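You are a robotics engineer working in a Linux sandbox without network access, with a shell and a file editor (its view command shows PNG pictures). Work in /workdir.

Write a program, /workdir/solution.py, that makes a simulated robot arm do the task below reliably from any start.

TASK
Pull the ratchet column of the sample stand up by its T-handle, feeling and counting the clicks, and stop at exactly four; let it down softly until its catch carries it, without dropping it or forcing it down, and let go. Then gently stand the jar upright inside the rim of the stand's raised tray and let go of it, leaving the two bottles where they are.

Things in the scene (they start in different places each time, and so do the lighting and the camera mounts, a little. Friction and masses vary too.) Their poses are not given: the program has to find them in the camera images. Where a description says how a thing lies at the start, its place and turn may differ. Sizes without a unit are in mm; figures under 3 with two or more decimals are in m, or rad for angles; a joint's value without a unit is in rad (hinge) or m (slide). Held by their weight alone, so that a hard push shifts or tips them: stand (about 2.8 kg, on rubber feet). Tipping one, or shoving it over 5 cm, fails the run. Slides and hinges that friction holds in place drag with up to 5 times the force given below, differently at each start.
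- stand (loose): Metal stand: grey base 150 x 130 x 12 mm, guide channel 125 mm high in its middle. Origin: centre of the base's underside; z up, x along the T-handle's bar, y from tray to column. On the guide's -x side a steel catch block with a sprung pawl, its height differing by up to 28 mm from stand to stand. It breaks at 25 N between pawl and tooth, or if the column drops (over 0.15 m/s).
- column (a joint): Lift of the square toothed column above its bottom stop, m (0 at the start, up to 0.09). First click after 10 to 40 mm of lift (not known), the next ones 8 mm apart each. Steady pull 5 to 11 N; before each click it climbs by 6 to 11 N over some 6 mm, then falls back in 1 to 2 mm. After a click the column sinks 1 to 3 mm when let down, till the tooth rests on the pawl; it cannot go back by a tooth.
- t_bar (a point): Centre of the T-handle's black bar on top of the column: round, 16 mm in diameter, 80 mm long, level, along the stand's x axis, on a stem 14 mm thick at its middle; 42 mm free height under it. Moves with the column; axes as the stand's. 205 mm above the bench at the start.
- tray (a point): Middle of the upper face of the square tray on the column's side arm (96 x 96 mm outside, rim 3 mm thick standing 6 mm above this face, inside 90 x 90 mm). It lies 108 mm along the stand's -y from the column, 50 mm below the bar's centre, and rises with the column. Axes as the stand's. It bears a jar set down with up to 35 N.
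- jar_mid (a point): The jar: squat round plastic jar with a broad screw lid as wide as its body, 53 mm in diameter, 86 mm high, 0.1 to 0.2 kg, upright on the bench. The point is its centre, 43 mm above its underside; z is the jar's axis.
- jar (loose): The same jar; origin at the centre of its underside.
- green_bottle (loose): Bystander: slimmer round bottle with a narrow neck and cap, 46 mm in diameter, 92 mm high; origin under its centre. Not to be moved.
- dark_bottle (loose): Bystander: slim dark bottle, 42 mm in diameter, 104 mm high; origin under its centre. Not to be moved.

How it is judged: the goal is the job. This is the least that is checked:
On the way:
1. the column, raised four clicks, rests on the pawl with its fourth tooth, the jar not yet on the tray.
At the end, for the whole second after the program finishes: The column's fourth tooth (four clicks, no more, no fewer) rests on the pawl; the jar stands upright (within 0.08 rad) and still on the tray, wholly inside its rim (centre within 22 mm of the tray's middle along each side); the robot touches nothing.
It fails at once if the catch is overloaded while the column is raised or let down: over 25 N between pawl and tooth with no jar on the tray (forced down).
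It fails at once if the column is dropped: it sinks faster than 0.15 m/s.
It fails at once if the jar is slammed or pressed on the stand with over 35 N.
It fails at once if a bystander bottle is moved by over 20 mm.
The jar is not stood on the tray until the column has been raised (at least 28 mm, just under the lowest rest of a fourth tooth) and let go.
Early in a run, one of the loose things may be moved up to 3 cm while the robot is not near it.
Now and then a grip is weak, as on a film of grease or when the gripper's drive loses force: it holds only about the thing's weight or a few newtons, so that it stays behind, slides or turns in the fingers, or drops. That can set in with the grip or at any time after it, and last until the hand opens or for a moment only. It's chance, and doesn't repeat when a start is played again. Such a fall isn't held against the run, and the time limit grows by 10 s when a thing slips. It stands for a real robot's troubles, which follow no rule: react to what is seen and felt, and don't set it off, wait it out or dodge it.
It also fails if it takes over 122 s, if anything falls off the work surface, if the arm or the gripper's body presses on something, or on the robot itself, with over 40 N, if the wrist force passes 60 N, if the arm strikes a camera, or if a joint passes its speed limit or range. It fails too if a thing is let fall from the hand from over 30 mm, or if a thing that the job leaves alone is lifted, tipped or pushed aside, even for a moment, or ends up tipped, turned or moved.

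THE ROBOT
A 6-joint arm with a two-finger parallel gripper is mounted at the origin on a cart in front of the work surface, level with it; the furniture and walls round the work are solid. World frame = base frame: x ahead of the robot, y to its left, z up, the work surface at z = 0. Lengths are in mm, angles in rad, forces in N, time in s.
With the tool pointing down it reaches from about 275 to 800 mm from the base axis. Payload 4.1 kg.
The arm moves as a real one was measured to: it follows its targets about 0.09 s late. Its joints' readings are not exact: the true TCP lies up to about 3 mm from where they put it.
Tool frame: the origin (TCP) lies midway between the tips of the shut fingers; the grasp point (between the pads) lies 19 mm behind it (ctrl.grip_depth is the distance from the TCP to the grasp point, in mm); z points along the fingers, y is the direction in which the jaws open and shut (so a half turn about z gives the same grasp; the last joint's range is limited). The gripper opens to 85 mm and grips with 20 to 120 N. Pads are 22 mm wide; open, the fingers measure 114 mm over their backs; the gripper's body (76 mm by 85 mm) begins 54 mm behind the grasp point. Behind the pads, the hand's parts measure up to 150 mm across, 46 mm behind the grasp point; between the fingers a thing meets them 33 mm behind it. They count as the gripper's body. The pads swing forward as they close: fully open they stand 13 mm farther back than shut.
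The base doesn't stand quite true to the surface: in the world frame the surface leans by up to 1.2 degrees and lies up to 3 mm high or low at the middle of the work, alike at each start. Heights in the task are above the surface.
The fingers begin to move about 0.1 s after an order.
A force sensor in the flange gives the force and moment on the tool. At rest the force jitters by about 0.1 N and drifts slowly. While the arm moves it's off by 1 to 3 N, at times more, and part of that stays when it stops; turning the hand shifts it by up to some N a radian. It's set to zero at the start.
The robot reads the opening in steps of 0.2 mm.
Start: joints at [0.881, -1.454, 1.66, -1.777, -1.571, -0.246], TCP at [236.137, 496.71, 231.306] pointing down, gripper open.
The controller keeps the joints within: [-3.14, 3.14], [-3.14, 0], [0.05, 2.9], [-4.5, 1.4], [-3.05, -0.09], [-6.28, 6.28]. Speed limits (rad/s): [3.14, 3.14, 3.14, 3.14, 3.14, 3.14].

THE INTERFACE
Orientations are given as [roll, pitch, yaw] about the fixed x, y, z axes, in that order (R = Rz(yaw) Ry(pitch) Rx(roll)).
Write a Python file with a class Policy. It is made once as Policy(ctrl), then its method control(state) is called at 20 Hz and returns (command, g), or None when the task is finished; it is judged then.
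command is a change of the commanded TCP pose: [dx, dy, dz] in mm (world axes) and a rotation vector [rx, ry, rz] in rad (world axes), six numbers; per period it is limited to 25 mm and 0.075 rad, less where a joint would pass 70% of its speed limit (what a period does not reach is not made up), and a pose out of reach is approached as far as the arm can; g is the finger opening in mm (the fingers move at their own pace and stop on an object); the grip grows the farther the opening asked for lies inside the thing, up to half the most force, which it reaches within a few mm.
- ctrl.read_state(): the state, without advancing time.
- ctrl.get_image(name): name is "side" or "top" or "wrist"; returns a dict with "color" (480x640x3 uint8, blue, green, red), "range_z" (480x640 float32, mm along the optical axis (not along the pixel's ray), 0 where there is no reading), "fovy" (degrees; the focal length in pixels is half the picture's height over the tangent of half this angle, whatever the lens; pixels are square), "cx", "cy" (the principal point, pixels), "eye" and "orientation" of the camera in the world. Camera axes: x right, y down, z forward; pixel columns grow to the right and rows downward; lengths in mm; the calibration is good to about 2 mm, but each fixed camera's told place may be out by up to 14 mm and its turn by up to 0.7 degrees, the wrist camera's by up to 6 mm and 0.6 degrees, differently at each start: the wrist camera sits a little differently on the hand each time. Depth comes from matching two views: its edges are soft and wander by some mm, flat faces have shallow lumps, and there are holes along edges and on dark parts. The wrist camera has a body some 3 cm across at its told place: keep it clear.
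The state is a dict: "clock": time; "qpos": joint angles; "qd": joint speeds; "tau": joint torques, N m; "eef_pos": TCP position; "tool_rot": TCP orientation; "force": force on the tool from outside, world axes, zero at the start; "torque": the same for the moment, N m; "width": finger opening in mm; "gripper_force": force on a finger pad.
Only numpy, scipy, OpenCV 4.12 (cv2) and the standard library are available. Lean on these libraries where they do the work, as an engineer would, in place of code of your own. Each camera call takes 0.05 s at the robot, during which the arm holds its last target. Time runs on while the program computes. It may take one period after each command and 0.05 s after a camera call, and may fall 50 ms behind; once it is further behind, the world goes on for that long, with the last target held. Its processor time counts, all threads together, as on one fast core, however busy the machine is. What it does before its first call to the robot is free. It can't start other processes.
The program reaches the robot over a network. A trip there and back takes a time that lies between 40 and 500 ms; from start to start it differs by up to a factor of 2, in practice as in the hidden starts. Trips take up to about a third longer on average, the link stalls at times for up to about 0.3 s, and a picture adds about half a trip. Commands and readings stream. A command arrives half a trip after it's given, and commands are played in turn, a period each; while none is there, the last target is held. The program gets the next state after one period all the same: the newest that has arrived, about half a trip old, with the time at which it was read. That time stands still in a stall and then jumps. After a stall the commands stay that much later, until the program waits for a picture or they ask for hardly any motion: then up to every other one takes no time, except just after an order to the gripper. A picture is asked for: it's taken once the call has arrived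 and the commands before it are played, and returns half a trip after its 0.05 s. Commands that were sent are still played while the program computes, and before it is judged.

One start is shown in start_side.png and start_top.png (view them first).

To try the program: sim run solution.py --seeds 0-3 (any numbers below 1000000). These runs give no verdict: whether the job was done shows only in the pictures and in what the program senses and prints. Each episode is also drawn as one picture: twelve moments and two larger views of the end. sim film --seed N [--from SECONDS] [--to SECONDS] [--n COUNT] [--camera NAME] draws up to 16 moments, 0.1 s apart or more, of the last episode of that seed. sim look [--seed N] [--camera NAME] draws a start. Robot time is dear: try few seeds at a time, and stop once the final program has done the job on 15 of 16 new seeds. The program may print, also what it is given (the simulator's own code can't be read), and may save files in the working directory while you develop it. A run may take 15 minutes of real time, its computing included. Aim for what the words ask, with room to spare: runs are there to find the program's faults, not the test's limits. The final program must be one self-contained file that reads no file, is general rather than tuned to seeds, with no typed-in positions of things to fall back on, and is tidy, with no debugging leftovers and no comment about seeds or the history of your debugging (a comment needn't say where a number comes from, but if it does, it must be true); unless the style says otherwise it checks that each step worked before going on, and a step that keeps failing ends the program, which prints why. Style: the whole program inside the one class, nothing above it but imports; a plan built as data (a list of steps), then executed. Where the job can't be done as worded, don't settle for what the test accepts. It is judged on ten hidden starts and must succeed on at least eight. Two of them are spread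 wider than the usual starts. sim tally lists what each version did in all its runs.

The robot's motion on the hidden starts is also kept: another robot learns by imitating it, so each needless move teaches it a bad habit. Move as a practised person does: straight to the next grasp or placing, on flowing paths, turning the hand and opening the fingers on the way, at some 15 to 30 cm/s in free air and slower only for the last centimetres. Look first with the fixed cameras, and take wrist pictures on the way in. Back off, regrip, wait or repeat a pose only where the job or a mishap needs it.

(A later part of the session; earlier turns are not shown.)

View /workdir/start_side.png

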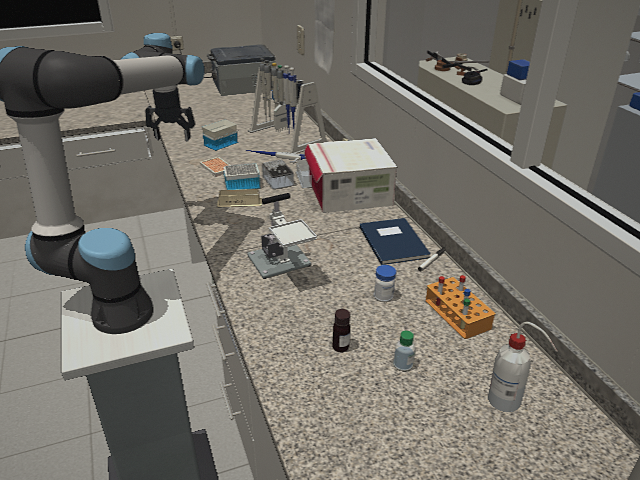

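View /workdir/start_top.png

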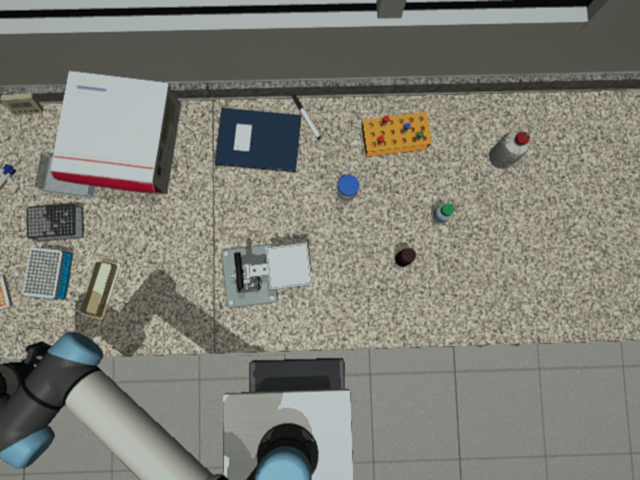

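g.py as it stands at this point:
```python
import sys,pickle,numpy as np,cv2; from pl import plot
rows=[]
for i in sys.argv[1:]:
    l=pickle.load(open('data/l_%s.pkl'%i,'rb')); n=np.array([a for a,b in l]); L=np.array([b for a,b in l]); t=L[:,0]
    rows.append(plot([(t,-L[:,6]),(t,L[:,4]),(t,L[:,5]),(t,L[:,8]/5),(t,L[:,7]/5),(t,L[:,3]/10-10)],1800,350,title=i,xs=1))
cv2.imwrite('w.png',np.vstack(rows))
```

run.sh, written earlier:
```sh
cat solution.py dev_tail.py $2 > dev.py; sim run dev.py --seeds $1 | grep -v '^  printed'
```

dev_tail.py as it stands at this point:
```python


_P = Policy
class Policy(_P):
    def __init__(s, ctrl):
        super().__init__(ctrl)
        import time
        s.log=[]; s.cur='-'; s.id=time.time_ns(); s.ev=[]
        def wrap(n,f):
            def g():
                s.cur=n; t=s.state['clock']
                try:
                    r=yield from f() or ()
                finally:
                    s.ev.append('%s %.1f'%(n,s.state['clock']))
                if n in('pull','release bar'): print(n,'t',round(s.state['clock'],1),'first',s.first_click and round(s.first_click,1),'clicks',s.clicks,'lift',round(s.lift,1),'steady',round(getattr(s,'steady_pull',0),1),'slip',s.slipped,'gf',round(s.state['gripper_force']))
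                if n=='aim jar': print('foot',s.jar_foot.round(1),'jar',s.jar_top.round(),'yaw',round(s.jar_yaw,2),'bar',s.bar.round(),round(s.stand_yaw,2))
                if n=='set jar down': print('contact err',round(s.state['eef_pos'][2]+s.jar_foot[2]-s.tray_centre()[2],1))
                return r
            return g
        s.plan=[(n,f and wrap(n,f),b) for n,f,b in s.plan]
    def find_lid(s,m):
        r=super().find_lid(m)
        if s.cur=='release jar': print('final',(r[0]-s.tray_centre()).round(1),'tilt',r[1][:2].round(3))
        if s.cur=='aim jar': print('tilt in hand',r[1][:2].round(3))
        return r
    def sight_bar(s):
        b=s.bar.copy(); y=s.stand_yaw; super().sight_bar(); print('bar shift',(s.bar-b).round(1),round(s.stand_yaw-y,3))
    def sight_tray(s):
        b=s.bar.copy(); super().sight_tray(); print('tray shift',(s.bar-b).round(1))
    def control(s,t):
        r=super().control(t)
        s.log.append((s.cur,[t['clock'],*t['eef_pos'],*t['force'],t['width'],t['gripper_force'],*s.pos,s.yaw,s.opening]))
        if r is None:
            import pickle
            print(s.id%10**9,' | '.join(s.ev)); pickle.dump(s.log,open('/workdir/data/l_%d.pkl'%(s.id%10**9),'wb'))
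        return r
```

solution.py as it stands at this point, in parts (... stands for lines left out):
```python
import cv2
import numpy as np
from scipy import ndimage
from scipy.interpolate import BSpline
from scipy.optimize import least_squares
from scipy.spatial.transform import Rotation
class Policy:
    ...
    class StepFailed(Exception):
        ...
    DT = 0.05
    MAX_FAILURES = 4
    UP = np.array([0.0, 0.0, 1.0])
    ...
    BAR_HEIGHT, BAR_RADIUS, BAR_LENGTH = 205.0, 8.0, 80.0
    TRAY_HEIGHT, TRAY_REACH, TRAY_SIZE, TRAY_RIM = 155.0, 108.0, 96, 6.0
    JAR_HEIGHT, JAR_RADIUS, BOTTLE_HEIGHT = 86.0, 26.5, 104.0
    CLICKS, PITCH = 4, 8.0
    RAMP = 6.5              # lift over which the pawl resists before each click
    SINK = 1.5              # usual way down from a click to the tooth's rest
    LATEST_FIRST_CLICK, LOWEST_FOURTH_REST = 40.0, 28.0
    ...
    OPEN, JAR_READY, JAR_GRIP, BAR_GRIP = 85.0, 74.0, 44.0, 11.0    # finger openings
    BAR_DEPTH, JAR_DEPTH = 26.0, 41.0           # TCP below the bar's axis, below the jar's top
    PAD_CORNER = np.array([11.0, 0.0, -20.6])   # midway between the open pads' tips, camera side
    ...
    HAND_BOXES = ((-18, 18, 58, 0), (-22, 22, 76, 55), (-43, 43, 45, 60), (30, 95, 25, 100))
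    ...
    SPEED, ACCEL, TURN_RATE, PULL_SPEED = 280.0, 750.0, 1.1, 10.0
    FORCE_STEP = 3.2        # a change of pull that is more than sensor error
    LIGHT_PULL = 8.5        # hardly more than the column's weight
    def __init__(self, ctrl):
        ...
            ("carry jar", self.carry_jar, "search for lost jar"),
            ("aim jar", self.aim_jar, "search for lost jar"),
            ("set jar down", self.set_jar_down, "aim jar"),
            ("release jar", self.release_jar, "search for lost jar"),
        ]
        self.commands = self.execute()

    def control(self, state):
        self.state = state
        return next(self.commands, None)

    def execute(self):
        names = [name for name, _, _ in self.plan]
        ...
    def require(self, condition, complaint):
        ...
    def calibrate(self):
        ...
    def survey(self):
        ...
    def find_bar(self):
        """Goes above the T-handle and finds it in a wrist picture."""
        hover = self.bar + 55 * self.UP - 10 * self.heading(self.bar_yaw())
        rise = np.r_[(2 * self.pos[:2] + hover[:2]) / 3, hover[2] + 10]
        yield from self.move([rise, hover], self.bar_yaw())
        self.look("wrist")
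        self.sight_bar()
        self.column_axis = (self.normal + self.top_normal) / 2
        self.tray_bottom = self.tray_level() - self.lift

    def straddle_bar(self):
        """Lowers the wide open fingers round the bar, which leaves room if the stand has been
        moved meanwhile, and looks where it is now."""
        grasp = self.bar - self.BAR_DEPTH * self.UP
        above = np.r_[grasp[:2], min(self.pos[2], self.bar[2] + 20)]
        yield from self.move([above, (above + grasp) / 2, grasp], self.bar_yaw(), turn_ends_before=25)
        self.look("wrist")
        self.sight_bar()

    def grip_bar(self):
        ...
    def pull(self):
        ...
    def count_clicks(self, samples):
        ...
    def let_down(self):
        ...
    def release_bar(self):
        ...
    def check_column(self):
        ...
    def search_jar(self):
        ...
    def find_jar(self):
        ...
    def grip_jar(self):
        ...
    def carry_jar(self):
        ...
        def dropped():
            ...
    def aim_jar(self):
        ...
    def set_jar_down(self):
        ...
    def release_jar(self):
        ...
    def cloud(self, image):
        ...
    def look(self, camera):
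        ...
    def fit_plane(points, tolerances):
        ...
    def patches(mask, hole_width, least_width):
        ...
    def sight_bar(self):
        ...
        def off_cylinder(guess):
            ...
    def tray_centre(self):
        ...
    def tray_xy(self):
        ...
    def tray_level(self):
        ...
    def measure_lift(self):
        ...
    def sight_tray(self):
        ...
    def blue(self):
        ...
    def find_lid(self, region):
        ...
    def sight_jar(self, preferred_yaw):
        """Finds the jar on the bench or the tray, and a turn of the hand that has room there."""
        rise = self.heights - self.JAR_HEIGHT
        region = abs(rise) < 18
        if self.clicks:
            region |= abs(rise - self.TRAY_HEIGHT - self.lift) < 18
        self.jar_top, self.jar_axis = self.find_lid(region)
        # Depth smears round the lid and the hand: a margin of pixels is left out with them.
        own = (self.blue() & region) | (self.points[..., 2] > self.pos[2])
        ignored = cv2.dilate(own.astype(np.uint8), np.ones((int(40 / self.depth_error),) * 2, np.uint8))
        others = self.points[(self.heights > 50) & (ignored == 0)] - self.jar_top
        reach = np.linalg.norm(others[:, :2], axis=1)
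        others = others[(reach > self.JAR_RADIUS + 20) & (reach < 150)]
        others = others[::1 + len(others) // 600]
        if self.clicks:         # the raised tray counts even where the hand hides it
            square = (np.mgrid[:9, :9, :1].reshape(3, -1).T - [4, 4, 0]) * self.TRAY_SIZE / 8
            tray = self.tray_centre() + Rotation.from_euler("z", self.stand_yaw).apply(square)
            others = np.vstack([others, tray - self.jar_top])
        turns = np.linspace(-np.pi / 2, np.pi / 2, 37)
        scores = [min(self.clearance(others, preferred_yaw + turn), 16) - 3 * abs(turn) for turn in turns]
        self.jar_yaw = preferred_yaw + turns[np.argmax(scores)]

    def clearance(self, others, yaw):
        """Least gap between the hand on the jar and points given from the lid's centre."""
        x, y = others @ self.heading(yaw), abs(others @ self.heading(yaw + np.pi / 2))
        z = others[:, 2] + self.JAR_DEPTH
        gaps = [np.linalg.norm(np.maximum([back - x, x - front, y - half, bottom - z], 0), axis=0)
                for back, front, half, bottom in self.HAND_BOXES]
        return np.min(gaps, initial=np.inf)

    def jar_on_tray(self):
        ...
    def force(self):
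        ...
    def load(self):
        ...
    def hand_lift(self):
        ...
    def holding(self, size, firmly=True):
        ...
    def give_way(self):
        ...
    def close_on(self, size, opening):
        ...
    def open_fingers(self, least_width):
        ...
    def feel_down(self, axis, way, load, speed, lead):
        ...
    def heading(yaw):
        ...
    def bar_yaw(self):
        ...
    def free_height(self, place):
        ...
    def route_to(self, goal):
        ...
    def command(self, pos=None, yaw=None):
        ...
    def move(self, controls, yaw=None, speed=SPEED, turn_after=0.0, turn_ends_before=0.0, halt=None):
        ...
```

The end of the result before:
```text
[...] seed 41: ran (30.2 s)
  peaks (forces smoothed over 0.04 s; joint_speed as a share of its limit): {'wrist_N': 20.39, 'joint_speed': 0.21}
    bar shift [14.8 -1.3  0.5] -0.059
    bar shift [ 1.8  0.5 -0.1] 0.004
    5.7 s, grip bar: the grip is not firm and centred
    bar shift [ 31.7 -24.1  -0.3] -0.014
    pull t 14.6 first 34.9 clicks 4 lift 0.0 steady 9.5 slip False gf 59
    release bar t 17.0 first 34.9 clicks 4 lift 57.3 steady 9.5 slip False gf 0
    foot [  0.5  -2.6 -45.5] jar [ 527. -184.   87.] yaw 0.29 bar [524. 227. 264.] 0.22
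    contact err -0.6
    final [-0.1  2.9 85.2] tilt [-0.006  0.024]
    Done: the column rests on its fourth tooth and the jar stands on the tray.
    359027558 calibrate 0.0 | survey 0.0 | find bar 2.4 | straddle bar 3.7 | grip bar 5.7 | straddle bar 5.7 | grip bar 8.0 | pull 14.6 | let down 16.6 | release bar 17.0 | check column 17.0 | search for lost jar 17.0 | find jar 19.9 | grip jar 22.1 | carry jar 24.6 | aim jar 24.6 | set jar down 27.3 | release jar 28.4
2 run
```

```bash
cd /workdir; python3 g.py 399514544 359027558; sim film --seed 43 --from 19.6 --to 26 --n 16 --camera top
```

View /workdir/w.png

```bash
cd /workdir; sim film --seed 43 --from 5.8 --to 7.3 --n 8 --camera side
```

```text
picture: /workdir/pics/part_8_43.png
```

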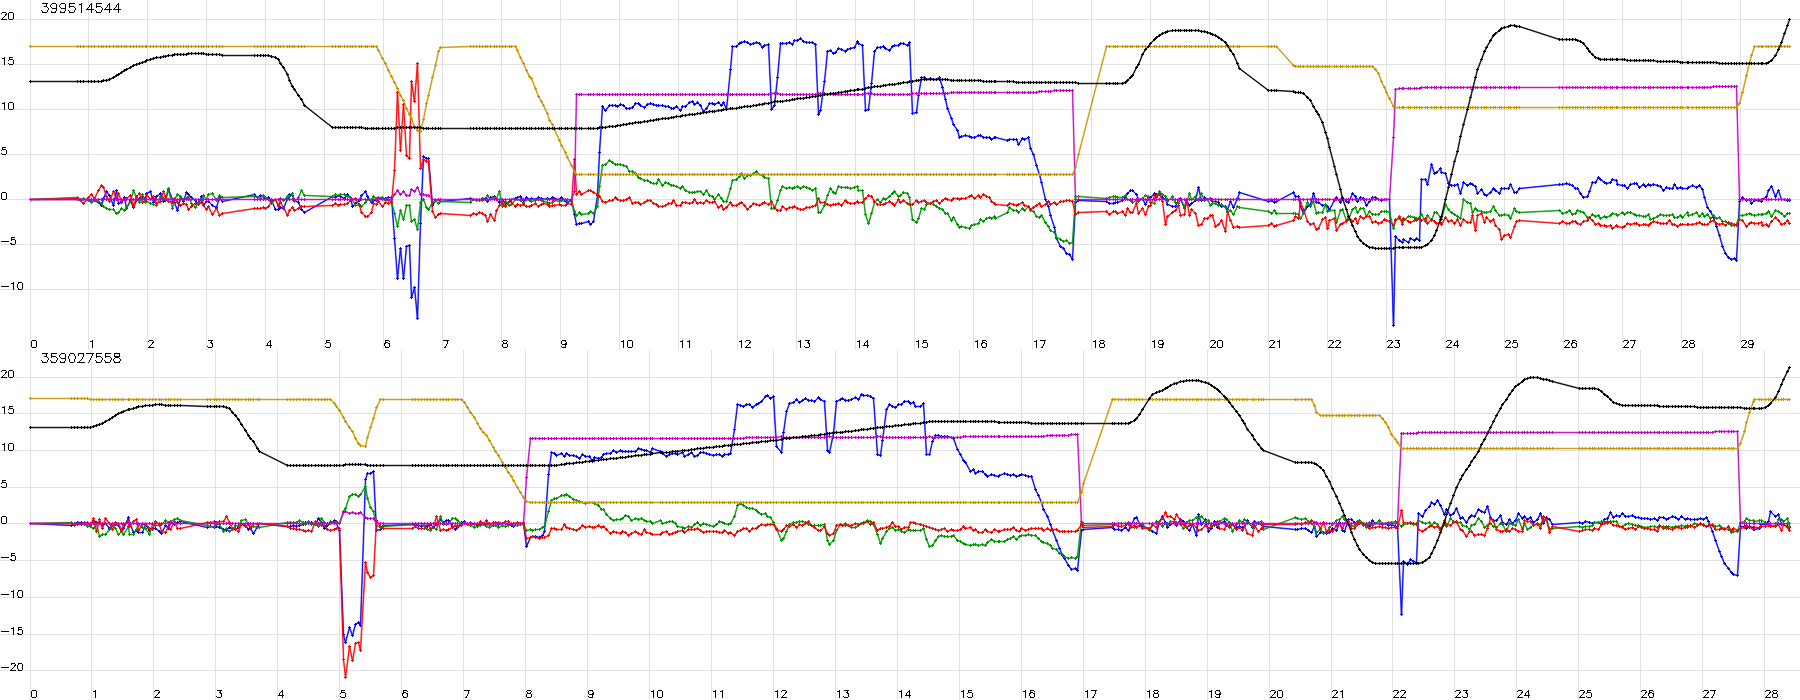

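```text
picture: /workdir/pics/part_9_43.png
```

View /workdir/pics/part_8_43.png

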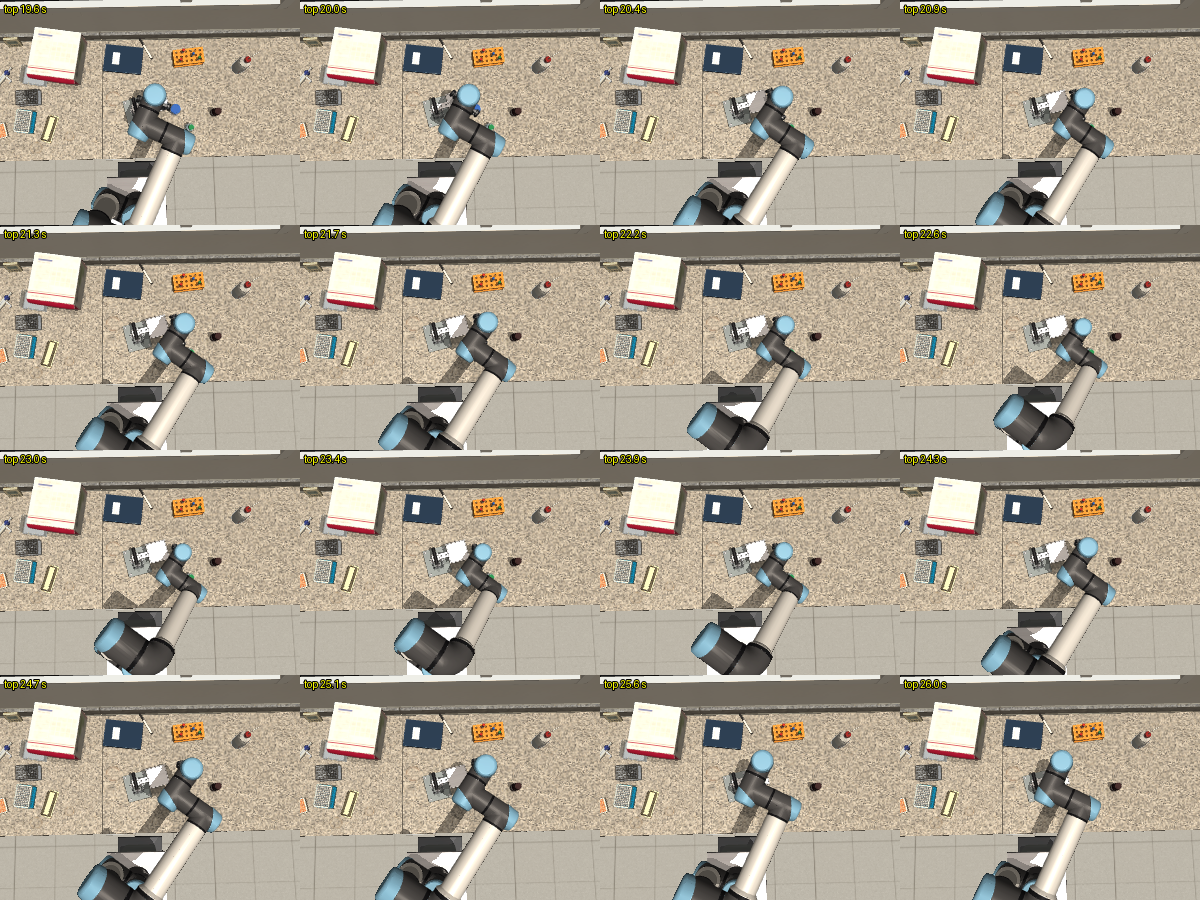

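```bash
cd /workdir; time sim look --seed 100 --camera top; for i in $(seq 101 147); do sim look --seed $i --camera top; done | tail -2; ls -t pics | head -3
```

```text
picture: /workdir/pics/look_1.png
picture: /workdir/pics/look_47.png
picture: /workdir/pics/look_48.png
look_48.png
look_47.png
look_46.png

real	0m9.864s
user	0m0.088s
sys	0m0.025s
```

```bash
cd /workdir; python3 - <<'E'
import cv2,numpy as np
I=[cv2.imread('pics/look_%d.png'%i) for i in range(1,49)]; print(I[0].shape)
T=[]
for k,i in enumerate(I):
    i=cv2.resize(i,(640,480))[130:350,140:520].copy(); cv2.putText(i,str(100+k),(5,210),0,.8,(0,0,255),2); T.append(cv2.resize(i,None,fx=.8,fy=.8,interpolation=cv2.INTER_AREA))
cv2.imwrite('w.png',np.vstack([np.hstack(T[r*6:r*6+6]) for r in range(8)]))
E
```

View /workdir/w.png

```text
(480, 640, 3)
```

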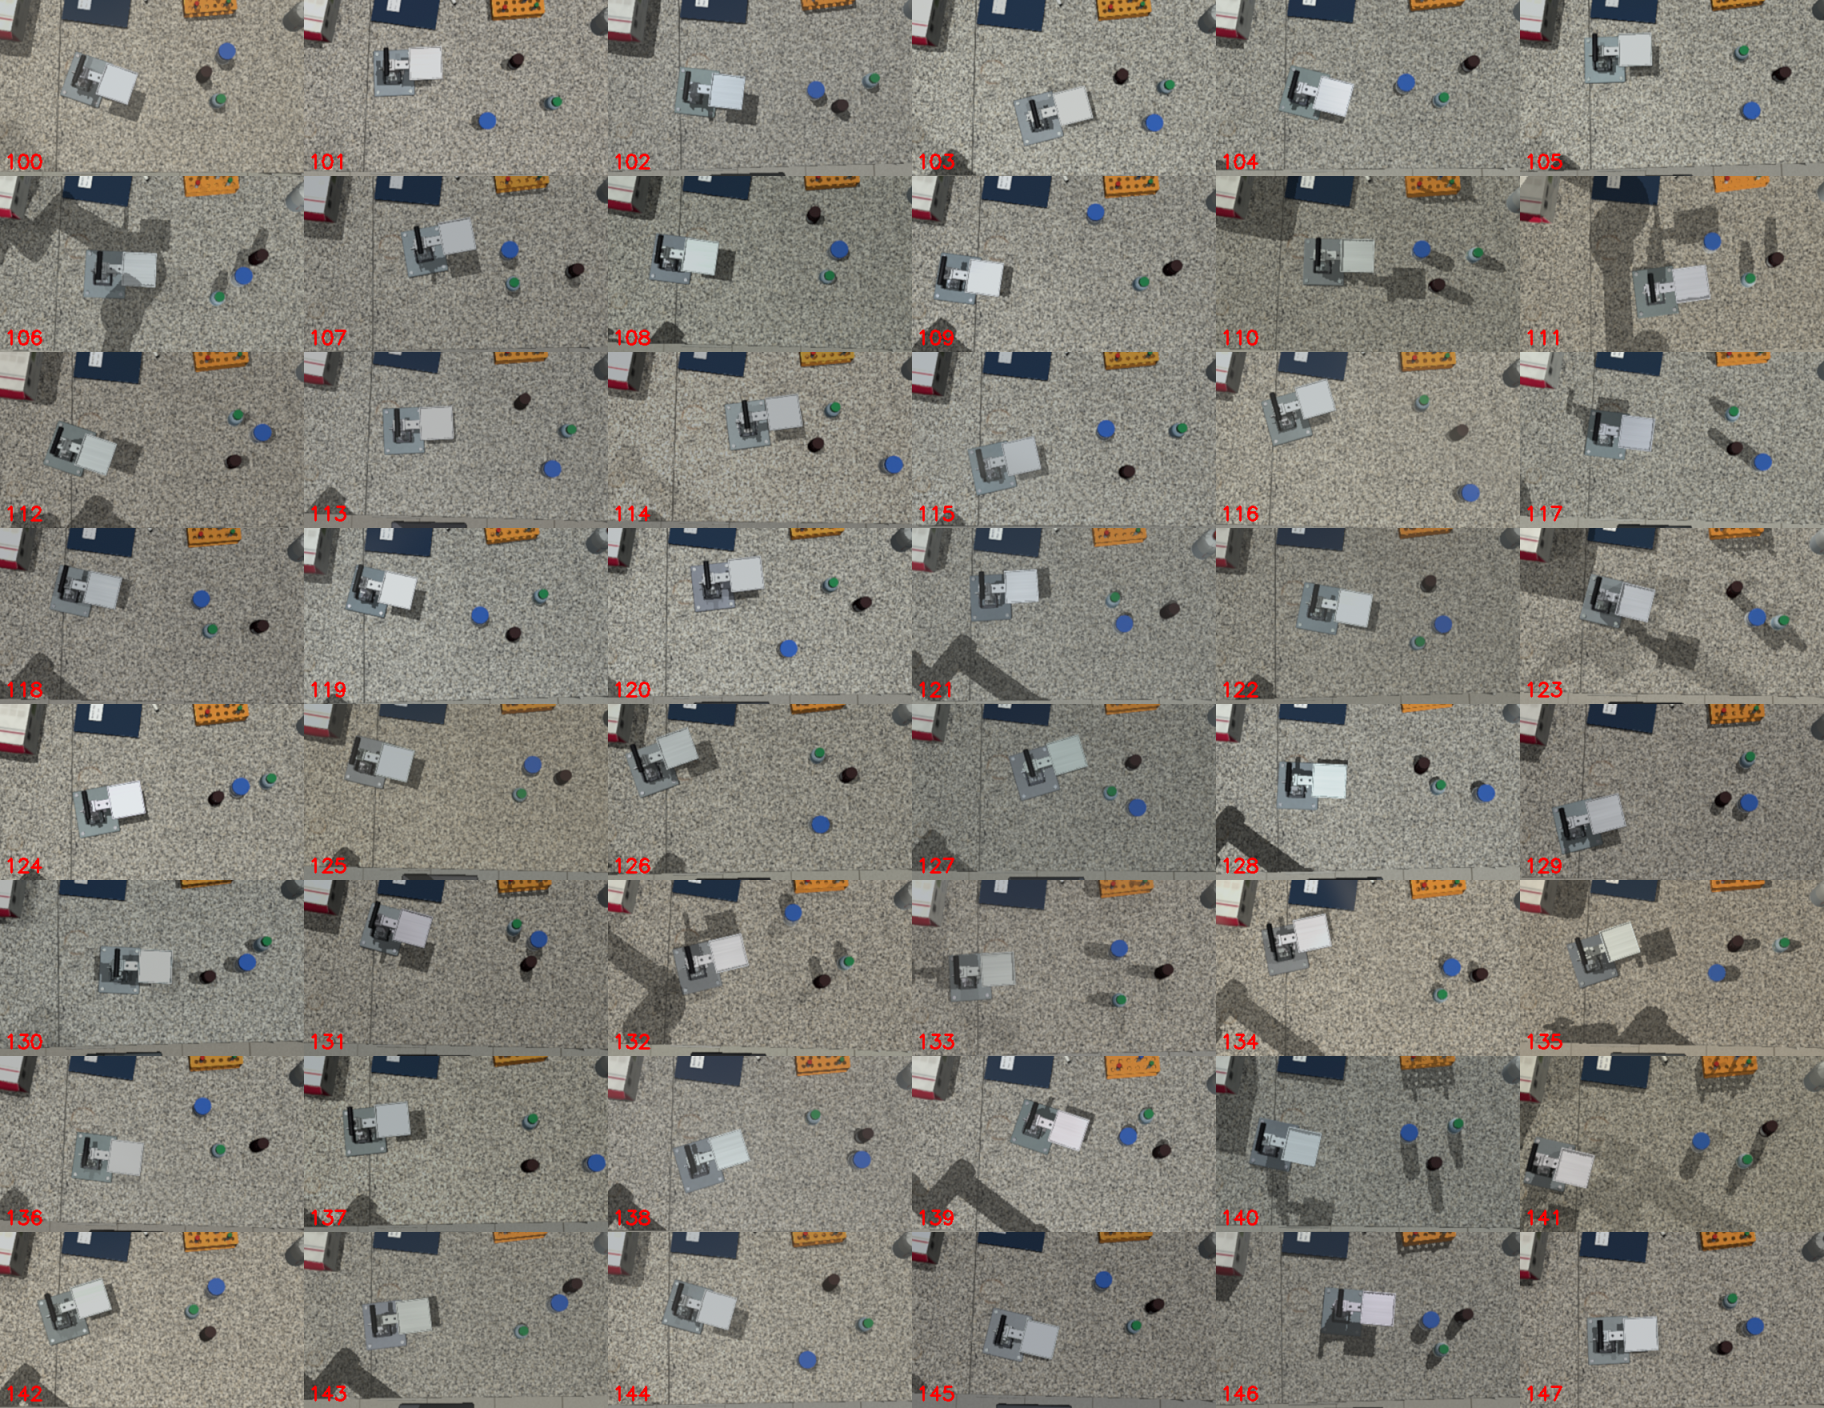

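```bash
cd /workdir; python3 - <<'E'
s=open('solution.py').read()
def rep(a,b):
    global s
    assert s.count(a)==1,a
    s=s.replace(a,b)
rep('''        """Least gap between the hand on the jar and points given from the lid's centre."""''','''        """Least gap (negative: overlap) of the hand on the jar to points given from its lid."""''')
rep('''        gaps = [np.linalg.norm(np.maximum([back - x, x - front, y - half, bottom - z], 0), axis=0)
                for back, front, half, bottom in self.HAND_BOXES]
        return np.min(gaps, initial=np.inf)
''','''        outside = np.array([[back - x, x - front, y - half, bottom - z]
                            for back, front, half, bottom in self.HAND_BOXES])
        gaps = np.linalg.norm(np.maximum(outside, 0), axis=1) + np.minimum(outside.max(axis=1), 0)
        return gaps.min(initial=np.inf)
''')
rep('''        self.jar_yaw = preferred_yaw + turns[np.argmax(scores)]
''','''        self.jar_yaw = preferred_yaw + turns[np.argmax(scores)]
        self.jar_room = self.clearance(others, self.jar_yaw)
''')
rep('''        self.look("wrist")
        self.sight_jar(self.yaw)

    def grip_jar''','''        self.look("wrist")
        self.sight_jar(self.yaw)
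        self.require(self.jar_room > -6, "there is no room for the hand round the jar")

    def grip_jar''')
open('solution.py','w').write(s)
s=open('dev_tail.py').read()
s=s.replace("    def control(","""    def sight_jar(s,y):
        super().sight_jar(y)
        if s.cur!='release jar': print(s.cur,'jar',s.jar_top.round(),'yaw',round(y,2),round(s.jar_yaw,2),'room',round(s.jar_room,1))
    def control(""")
open('dev_tail.py','w').write(s)
E
bash run.sh 123,124,129,131,138,143,111,137 | grep -v -e drawn -e 'tilt in' -e 'tray shift' -e 'release bar t' -e foot| cut -c 1-150
```

```text
seed 123: ran (25.92 s)
  peaks (forces smoothed over 0.04 s; joint_speed as a share of its limit): {'wrist_N': 16.72, 'joint_speed': 0.42}
    survey jar [ 501. -346.   80.] yaw -0.09 0.78 room 16.6
    bar shift [  5.3 -11.    0.8] -0.114
    bar shift [ 0.1 -0.6 -0.2] -0.012
    pull t 10.6 first 16.2 clicks 4 lift 0.0 steady 9.6 slip False gf 59
    find jar jar [ 511. -336.   88.] yaw 0.78 0.78 room 18.8
    contact err 0.5
    final [-1.   1.4 85.8] tilt [-0.016  0.002]
    Done: the column rests on its fourth tooth and the jar stands on the tray.
    68007709 calibrate 0.0 | survey 0.0 | find bar 2.8 | straddle bar 4.1 | grip bar 5.9 | pull 10.6 | let down 12.6 | release bar 13.0 | check column
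seed 124: ran (26.82 s)
  peaks (forces smoothed over 0.04 s; joint_speed as a share of its limit): {'wrist_N': 18.16, 'joint_speed': 0.32}
    survey jar [ 558. -350.   80.] yaw 0.2 -0.67 room 17.5
    bar shift [-17.9   3.4   0.4] -0.017
    bar shift [19.6 -5.5  0.2] 0.005
    pull t 11.9 first 29.2 clicks 4 lift 0.0 steady 9.6 slip False gf 59
    find jar jar [ 542. -349.   86.] yaw -0.67 -0.94 room 16.2
    contact err 0.1
    final [-1.2  0.9 85.6] tilt [-0.024  0.009]
    Done: the column rests on its fourth tooth and the jar stands on the tray.
    486397393 calibrate 0.0 | survey 0.0 | find bar 2.8 | straddle bar 3.9 | grip bar 6.0 | pull 11.9 | let down 13.8 | release bar 14.2 | check colum
seed 129: ran (32.29 s)
  peaks (forces smoothed over 0.04 s; joint_speed as a share of its limit): {'wrist_N': 16.66, 'joint_speed': 0.37}
    survey jar [ 485. -332.   94.] yaw 0.34 1.13 room 15.9
    bar shift [-12.5   9.9   1.4] -0.066
    bar shift [ 0.9  0.  -0.2] 0.004
    pull t 11.8 first 32.8 clicks 4 lift 0.0 steady 9.6 slip False gf 59
    find jar jar [ 492. -333.   87.] yaw 1.13 1.3 room 16.0
    20.6 s, carry jar: the jar has slipped out
    search for lost jar jar [ 491. -332.   87.] yaw 1.3 1.39 room 15.1
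    find jar jar [ 491. -332.   87.] yaw 1.39 1.39 room 14.7
    contact err 0.3
    final [-0.8  3.5 85.9] tilt [-0.002  0.03 ]
    Done: the column rests on its fourth tooth and the jar stands on the tray.
    293066618 calibrate 0.0 | survey 0.0 | find bar 2.5 | straddle bar 3.7 | grip bar 5.5 | pull 11.8 | let down 13.8 | release bar 14.2 | check colum
seed 131: ran (25.51 s)
  peaks (forces smoothed over 0.04 s; joint_speed as a share of its limit): {'wrist_N': 18.57, 'joint_speed': 0.24}
    survey jar [ 580. -344.   68.] yaw -0.27 0.16 room 11.3
    bar shift [-21.1  11.7  -1. ] 0.032
    bar shift [ 0.1 -0.1 -0.1] 0.007
    pull t 10.3 first 13.7 clicks 4 lift 0.0 steady 11.3 slip False gf 59
    find jar jar [ 586. -339.   86.] yaw 0.16 0.08 room 10.9
    contact err 0.3
    final [-0.5 -1.2 85.9] tilt [-0.004 -0.02 ]
    Done: the column rests on its fourth tooth and the jar stands on the tray.
    71051259 calibrate 0.0 | survey 0.0 | find bar 3.0 | straddle bar 4.2 | grip bar 5.9 | pull 10.3 | let down 12.3 | release bar 12.7 | check column
seed 138: ran (27.09 s)
  peaks (forces smoothed over 0.04 s; joint_speed as a share of its limit): {'wrist_N': 20.88, 'joint_speed': 0.26}
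    survey jar [ 477. -413.   84.] yaw 0.3 0.22 room 15.8
    bar shift [-11.9 -16.7   0.4] 0.009
    bar shift [-0.2 -0.9  0.3] -0.001
    pull t 12.2 first 35.2 clicks 4 lift 0.0 steady 14.1 slip False gf 59
    find jar jar [ 474. -408.   87.] yaw 0.22 0.04 room 16.5
    contact err 1.0
    final [ 0.4 -1.2 86.5] tilt [-0.002 -0.027]
    Done: the column rests on its fourth tooth and the jar stands on the tray.
    689143645 calibrate 0.0 | survey 0.0 | find bar 2.7 | straddle bar 3.9 | grip bar 5.6 | pull 12.2 | let down 14.2 | release bar 14.6 | check colum
seed 143: ran (28.21 s)
  peaks (forces smoothed over 0.04 s; joint_speed as a share of its limit): {'wrist_N': 16.37, 'joint_speed': 0.19}
    survey jar [ 541. -405.   91.] yaw 0.14 -0.73 room 11.5
    bar shift [ 20.8 -22.8   0.1] -0.035
    bar shift [ 1.4 -0.6  0. ] 0.01
    pull t 12.7 first 31.3 clicks 4 lift 19.6 steady 8.7 slip False gf 59
    find jar jar [ 542. -411.   87.] yaw -0.73 -0.73 room 14.2
    contact err 0.8
    final [-0.5 -1.4 86. ] tilt [-0.005 -0.025]
    Done: the column rests on its fourth tooth and the jar stands on the tray.
    33302446 calibrate 0.0 | survey 0.0 | find bar 2.7 | straddle bar 4.0 | grip bar 5.9 | pull 12.7 | let down 14.6 | release bar 15.0 | check column
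seed 111: ran (28.57 s)
  peaks (forces smoothed over 0.04 s; joint_speed as a share of its limit): {'wrist_N': 19.69, 'joint_speed': 0.25}
    survey jar [ 580. -215.   79.] yaw 0.13 0.13 room 29.6
    bar shift [-1.1 13.2  1.7] 0.004
    bar shift [ 0.4 -0.4 -0.1] -0.005
    pull t 13.2 first 33.0 clicks 4 lift 0.0 steady 12.7 slip False gf 59
    find jar jar [ 608. -208.   86.] yaw 0.13 0.13 room 54.2
    contact err 1.0
    final [ 2.3 -1.4 85.7] tilt [ 0.022 -0.022]
    Done: the column rests on its fourth tooth and the jar stands on the tray.
    942604148 calibrate 0.0 | survey 0.0 | find bar 3.3 | straddle bar 4.7 | grip bar 6.8 | pull 13.2 | let down 15.5 | release bar 16.0 | check colum
seed 137: ran (29.48 s)
  peaks (forces smoothed over 0.04 s; joint_speed as a share of its limit): {'wrist_N': 19.34, 'joint_speed': 0.2}
    survey jar [ 412. -497.   78.] yaw 0.17 0.17 room inf
    bar shift [19.2 -5.3 -0.3] -0.084
    bar shift [-28.   -5.5  -0.4] 0.003
    pull t 11.9 first 24.6 clicks 4 lift 0.0 steady 11.9 slip False gf 59
    find jar jar [ 431. -510.   88.] yaw 0.17 0.17 room 464.6
    contact err -0.2
    final [ 2.9  2.5 85.4] tilt [0.011 0.024]
    Done: the column rests on its fourth tooth and the jar stands on the tray.
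    21891553 calibrate 0.0 | survey 0.0 | find bar 2.7 | straddle bar 4.0 | grip bar 6.3 | pull 11.9 | let down 13.8 | release bar 14.3 | check column
8 run
```

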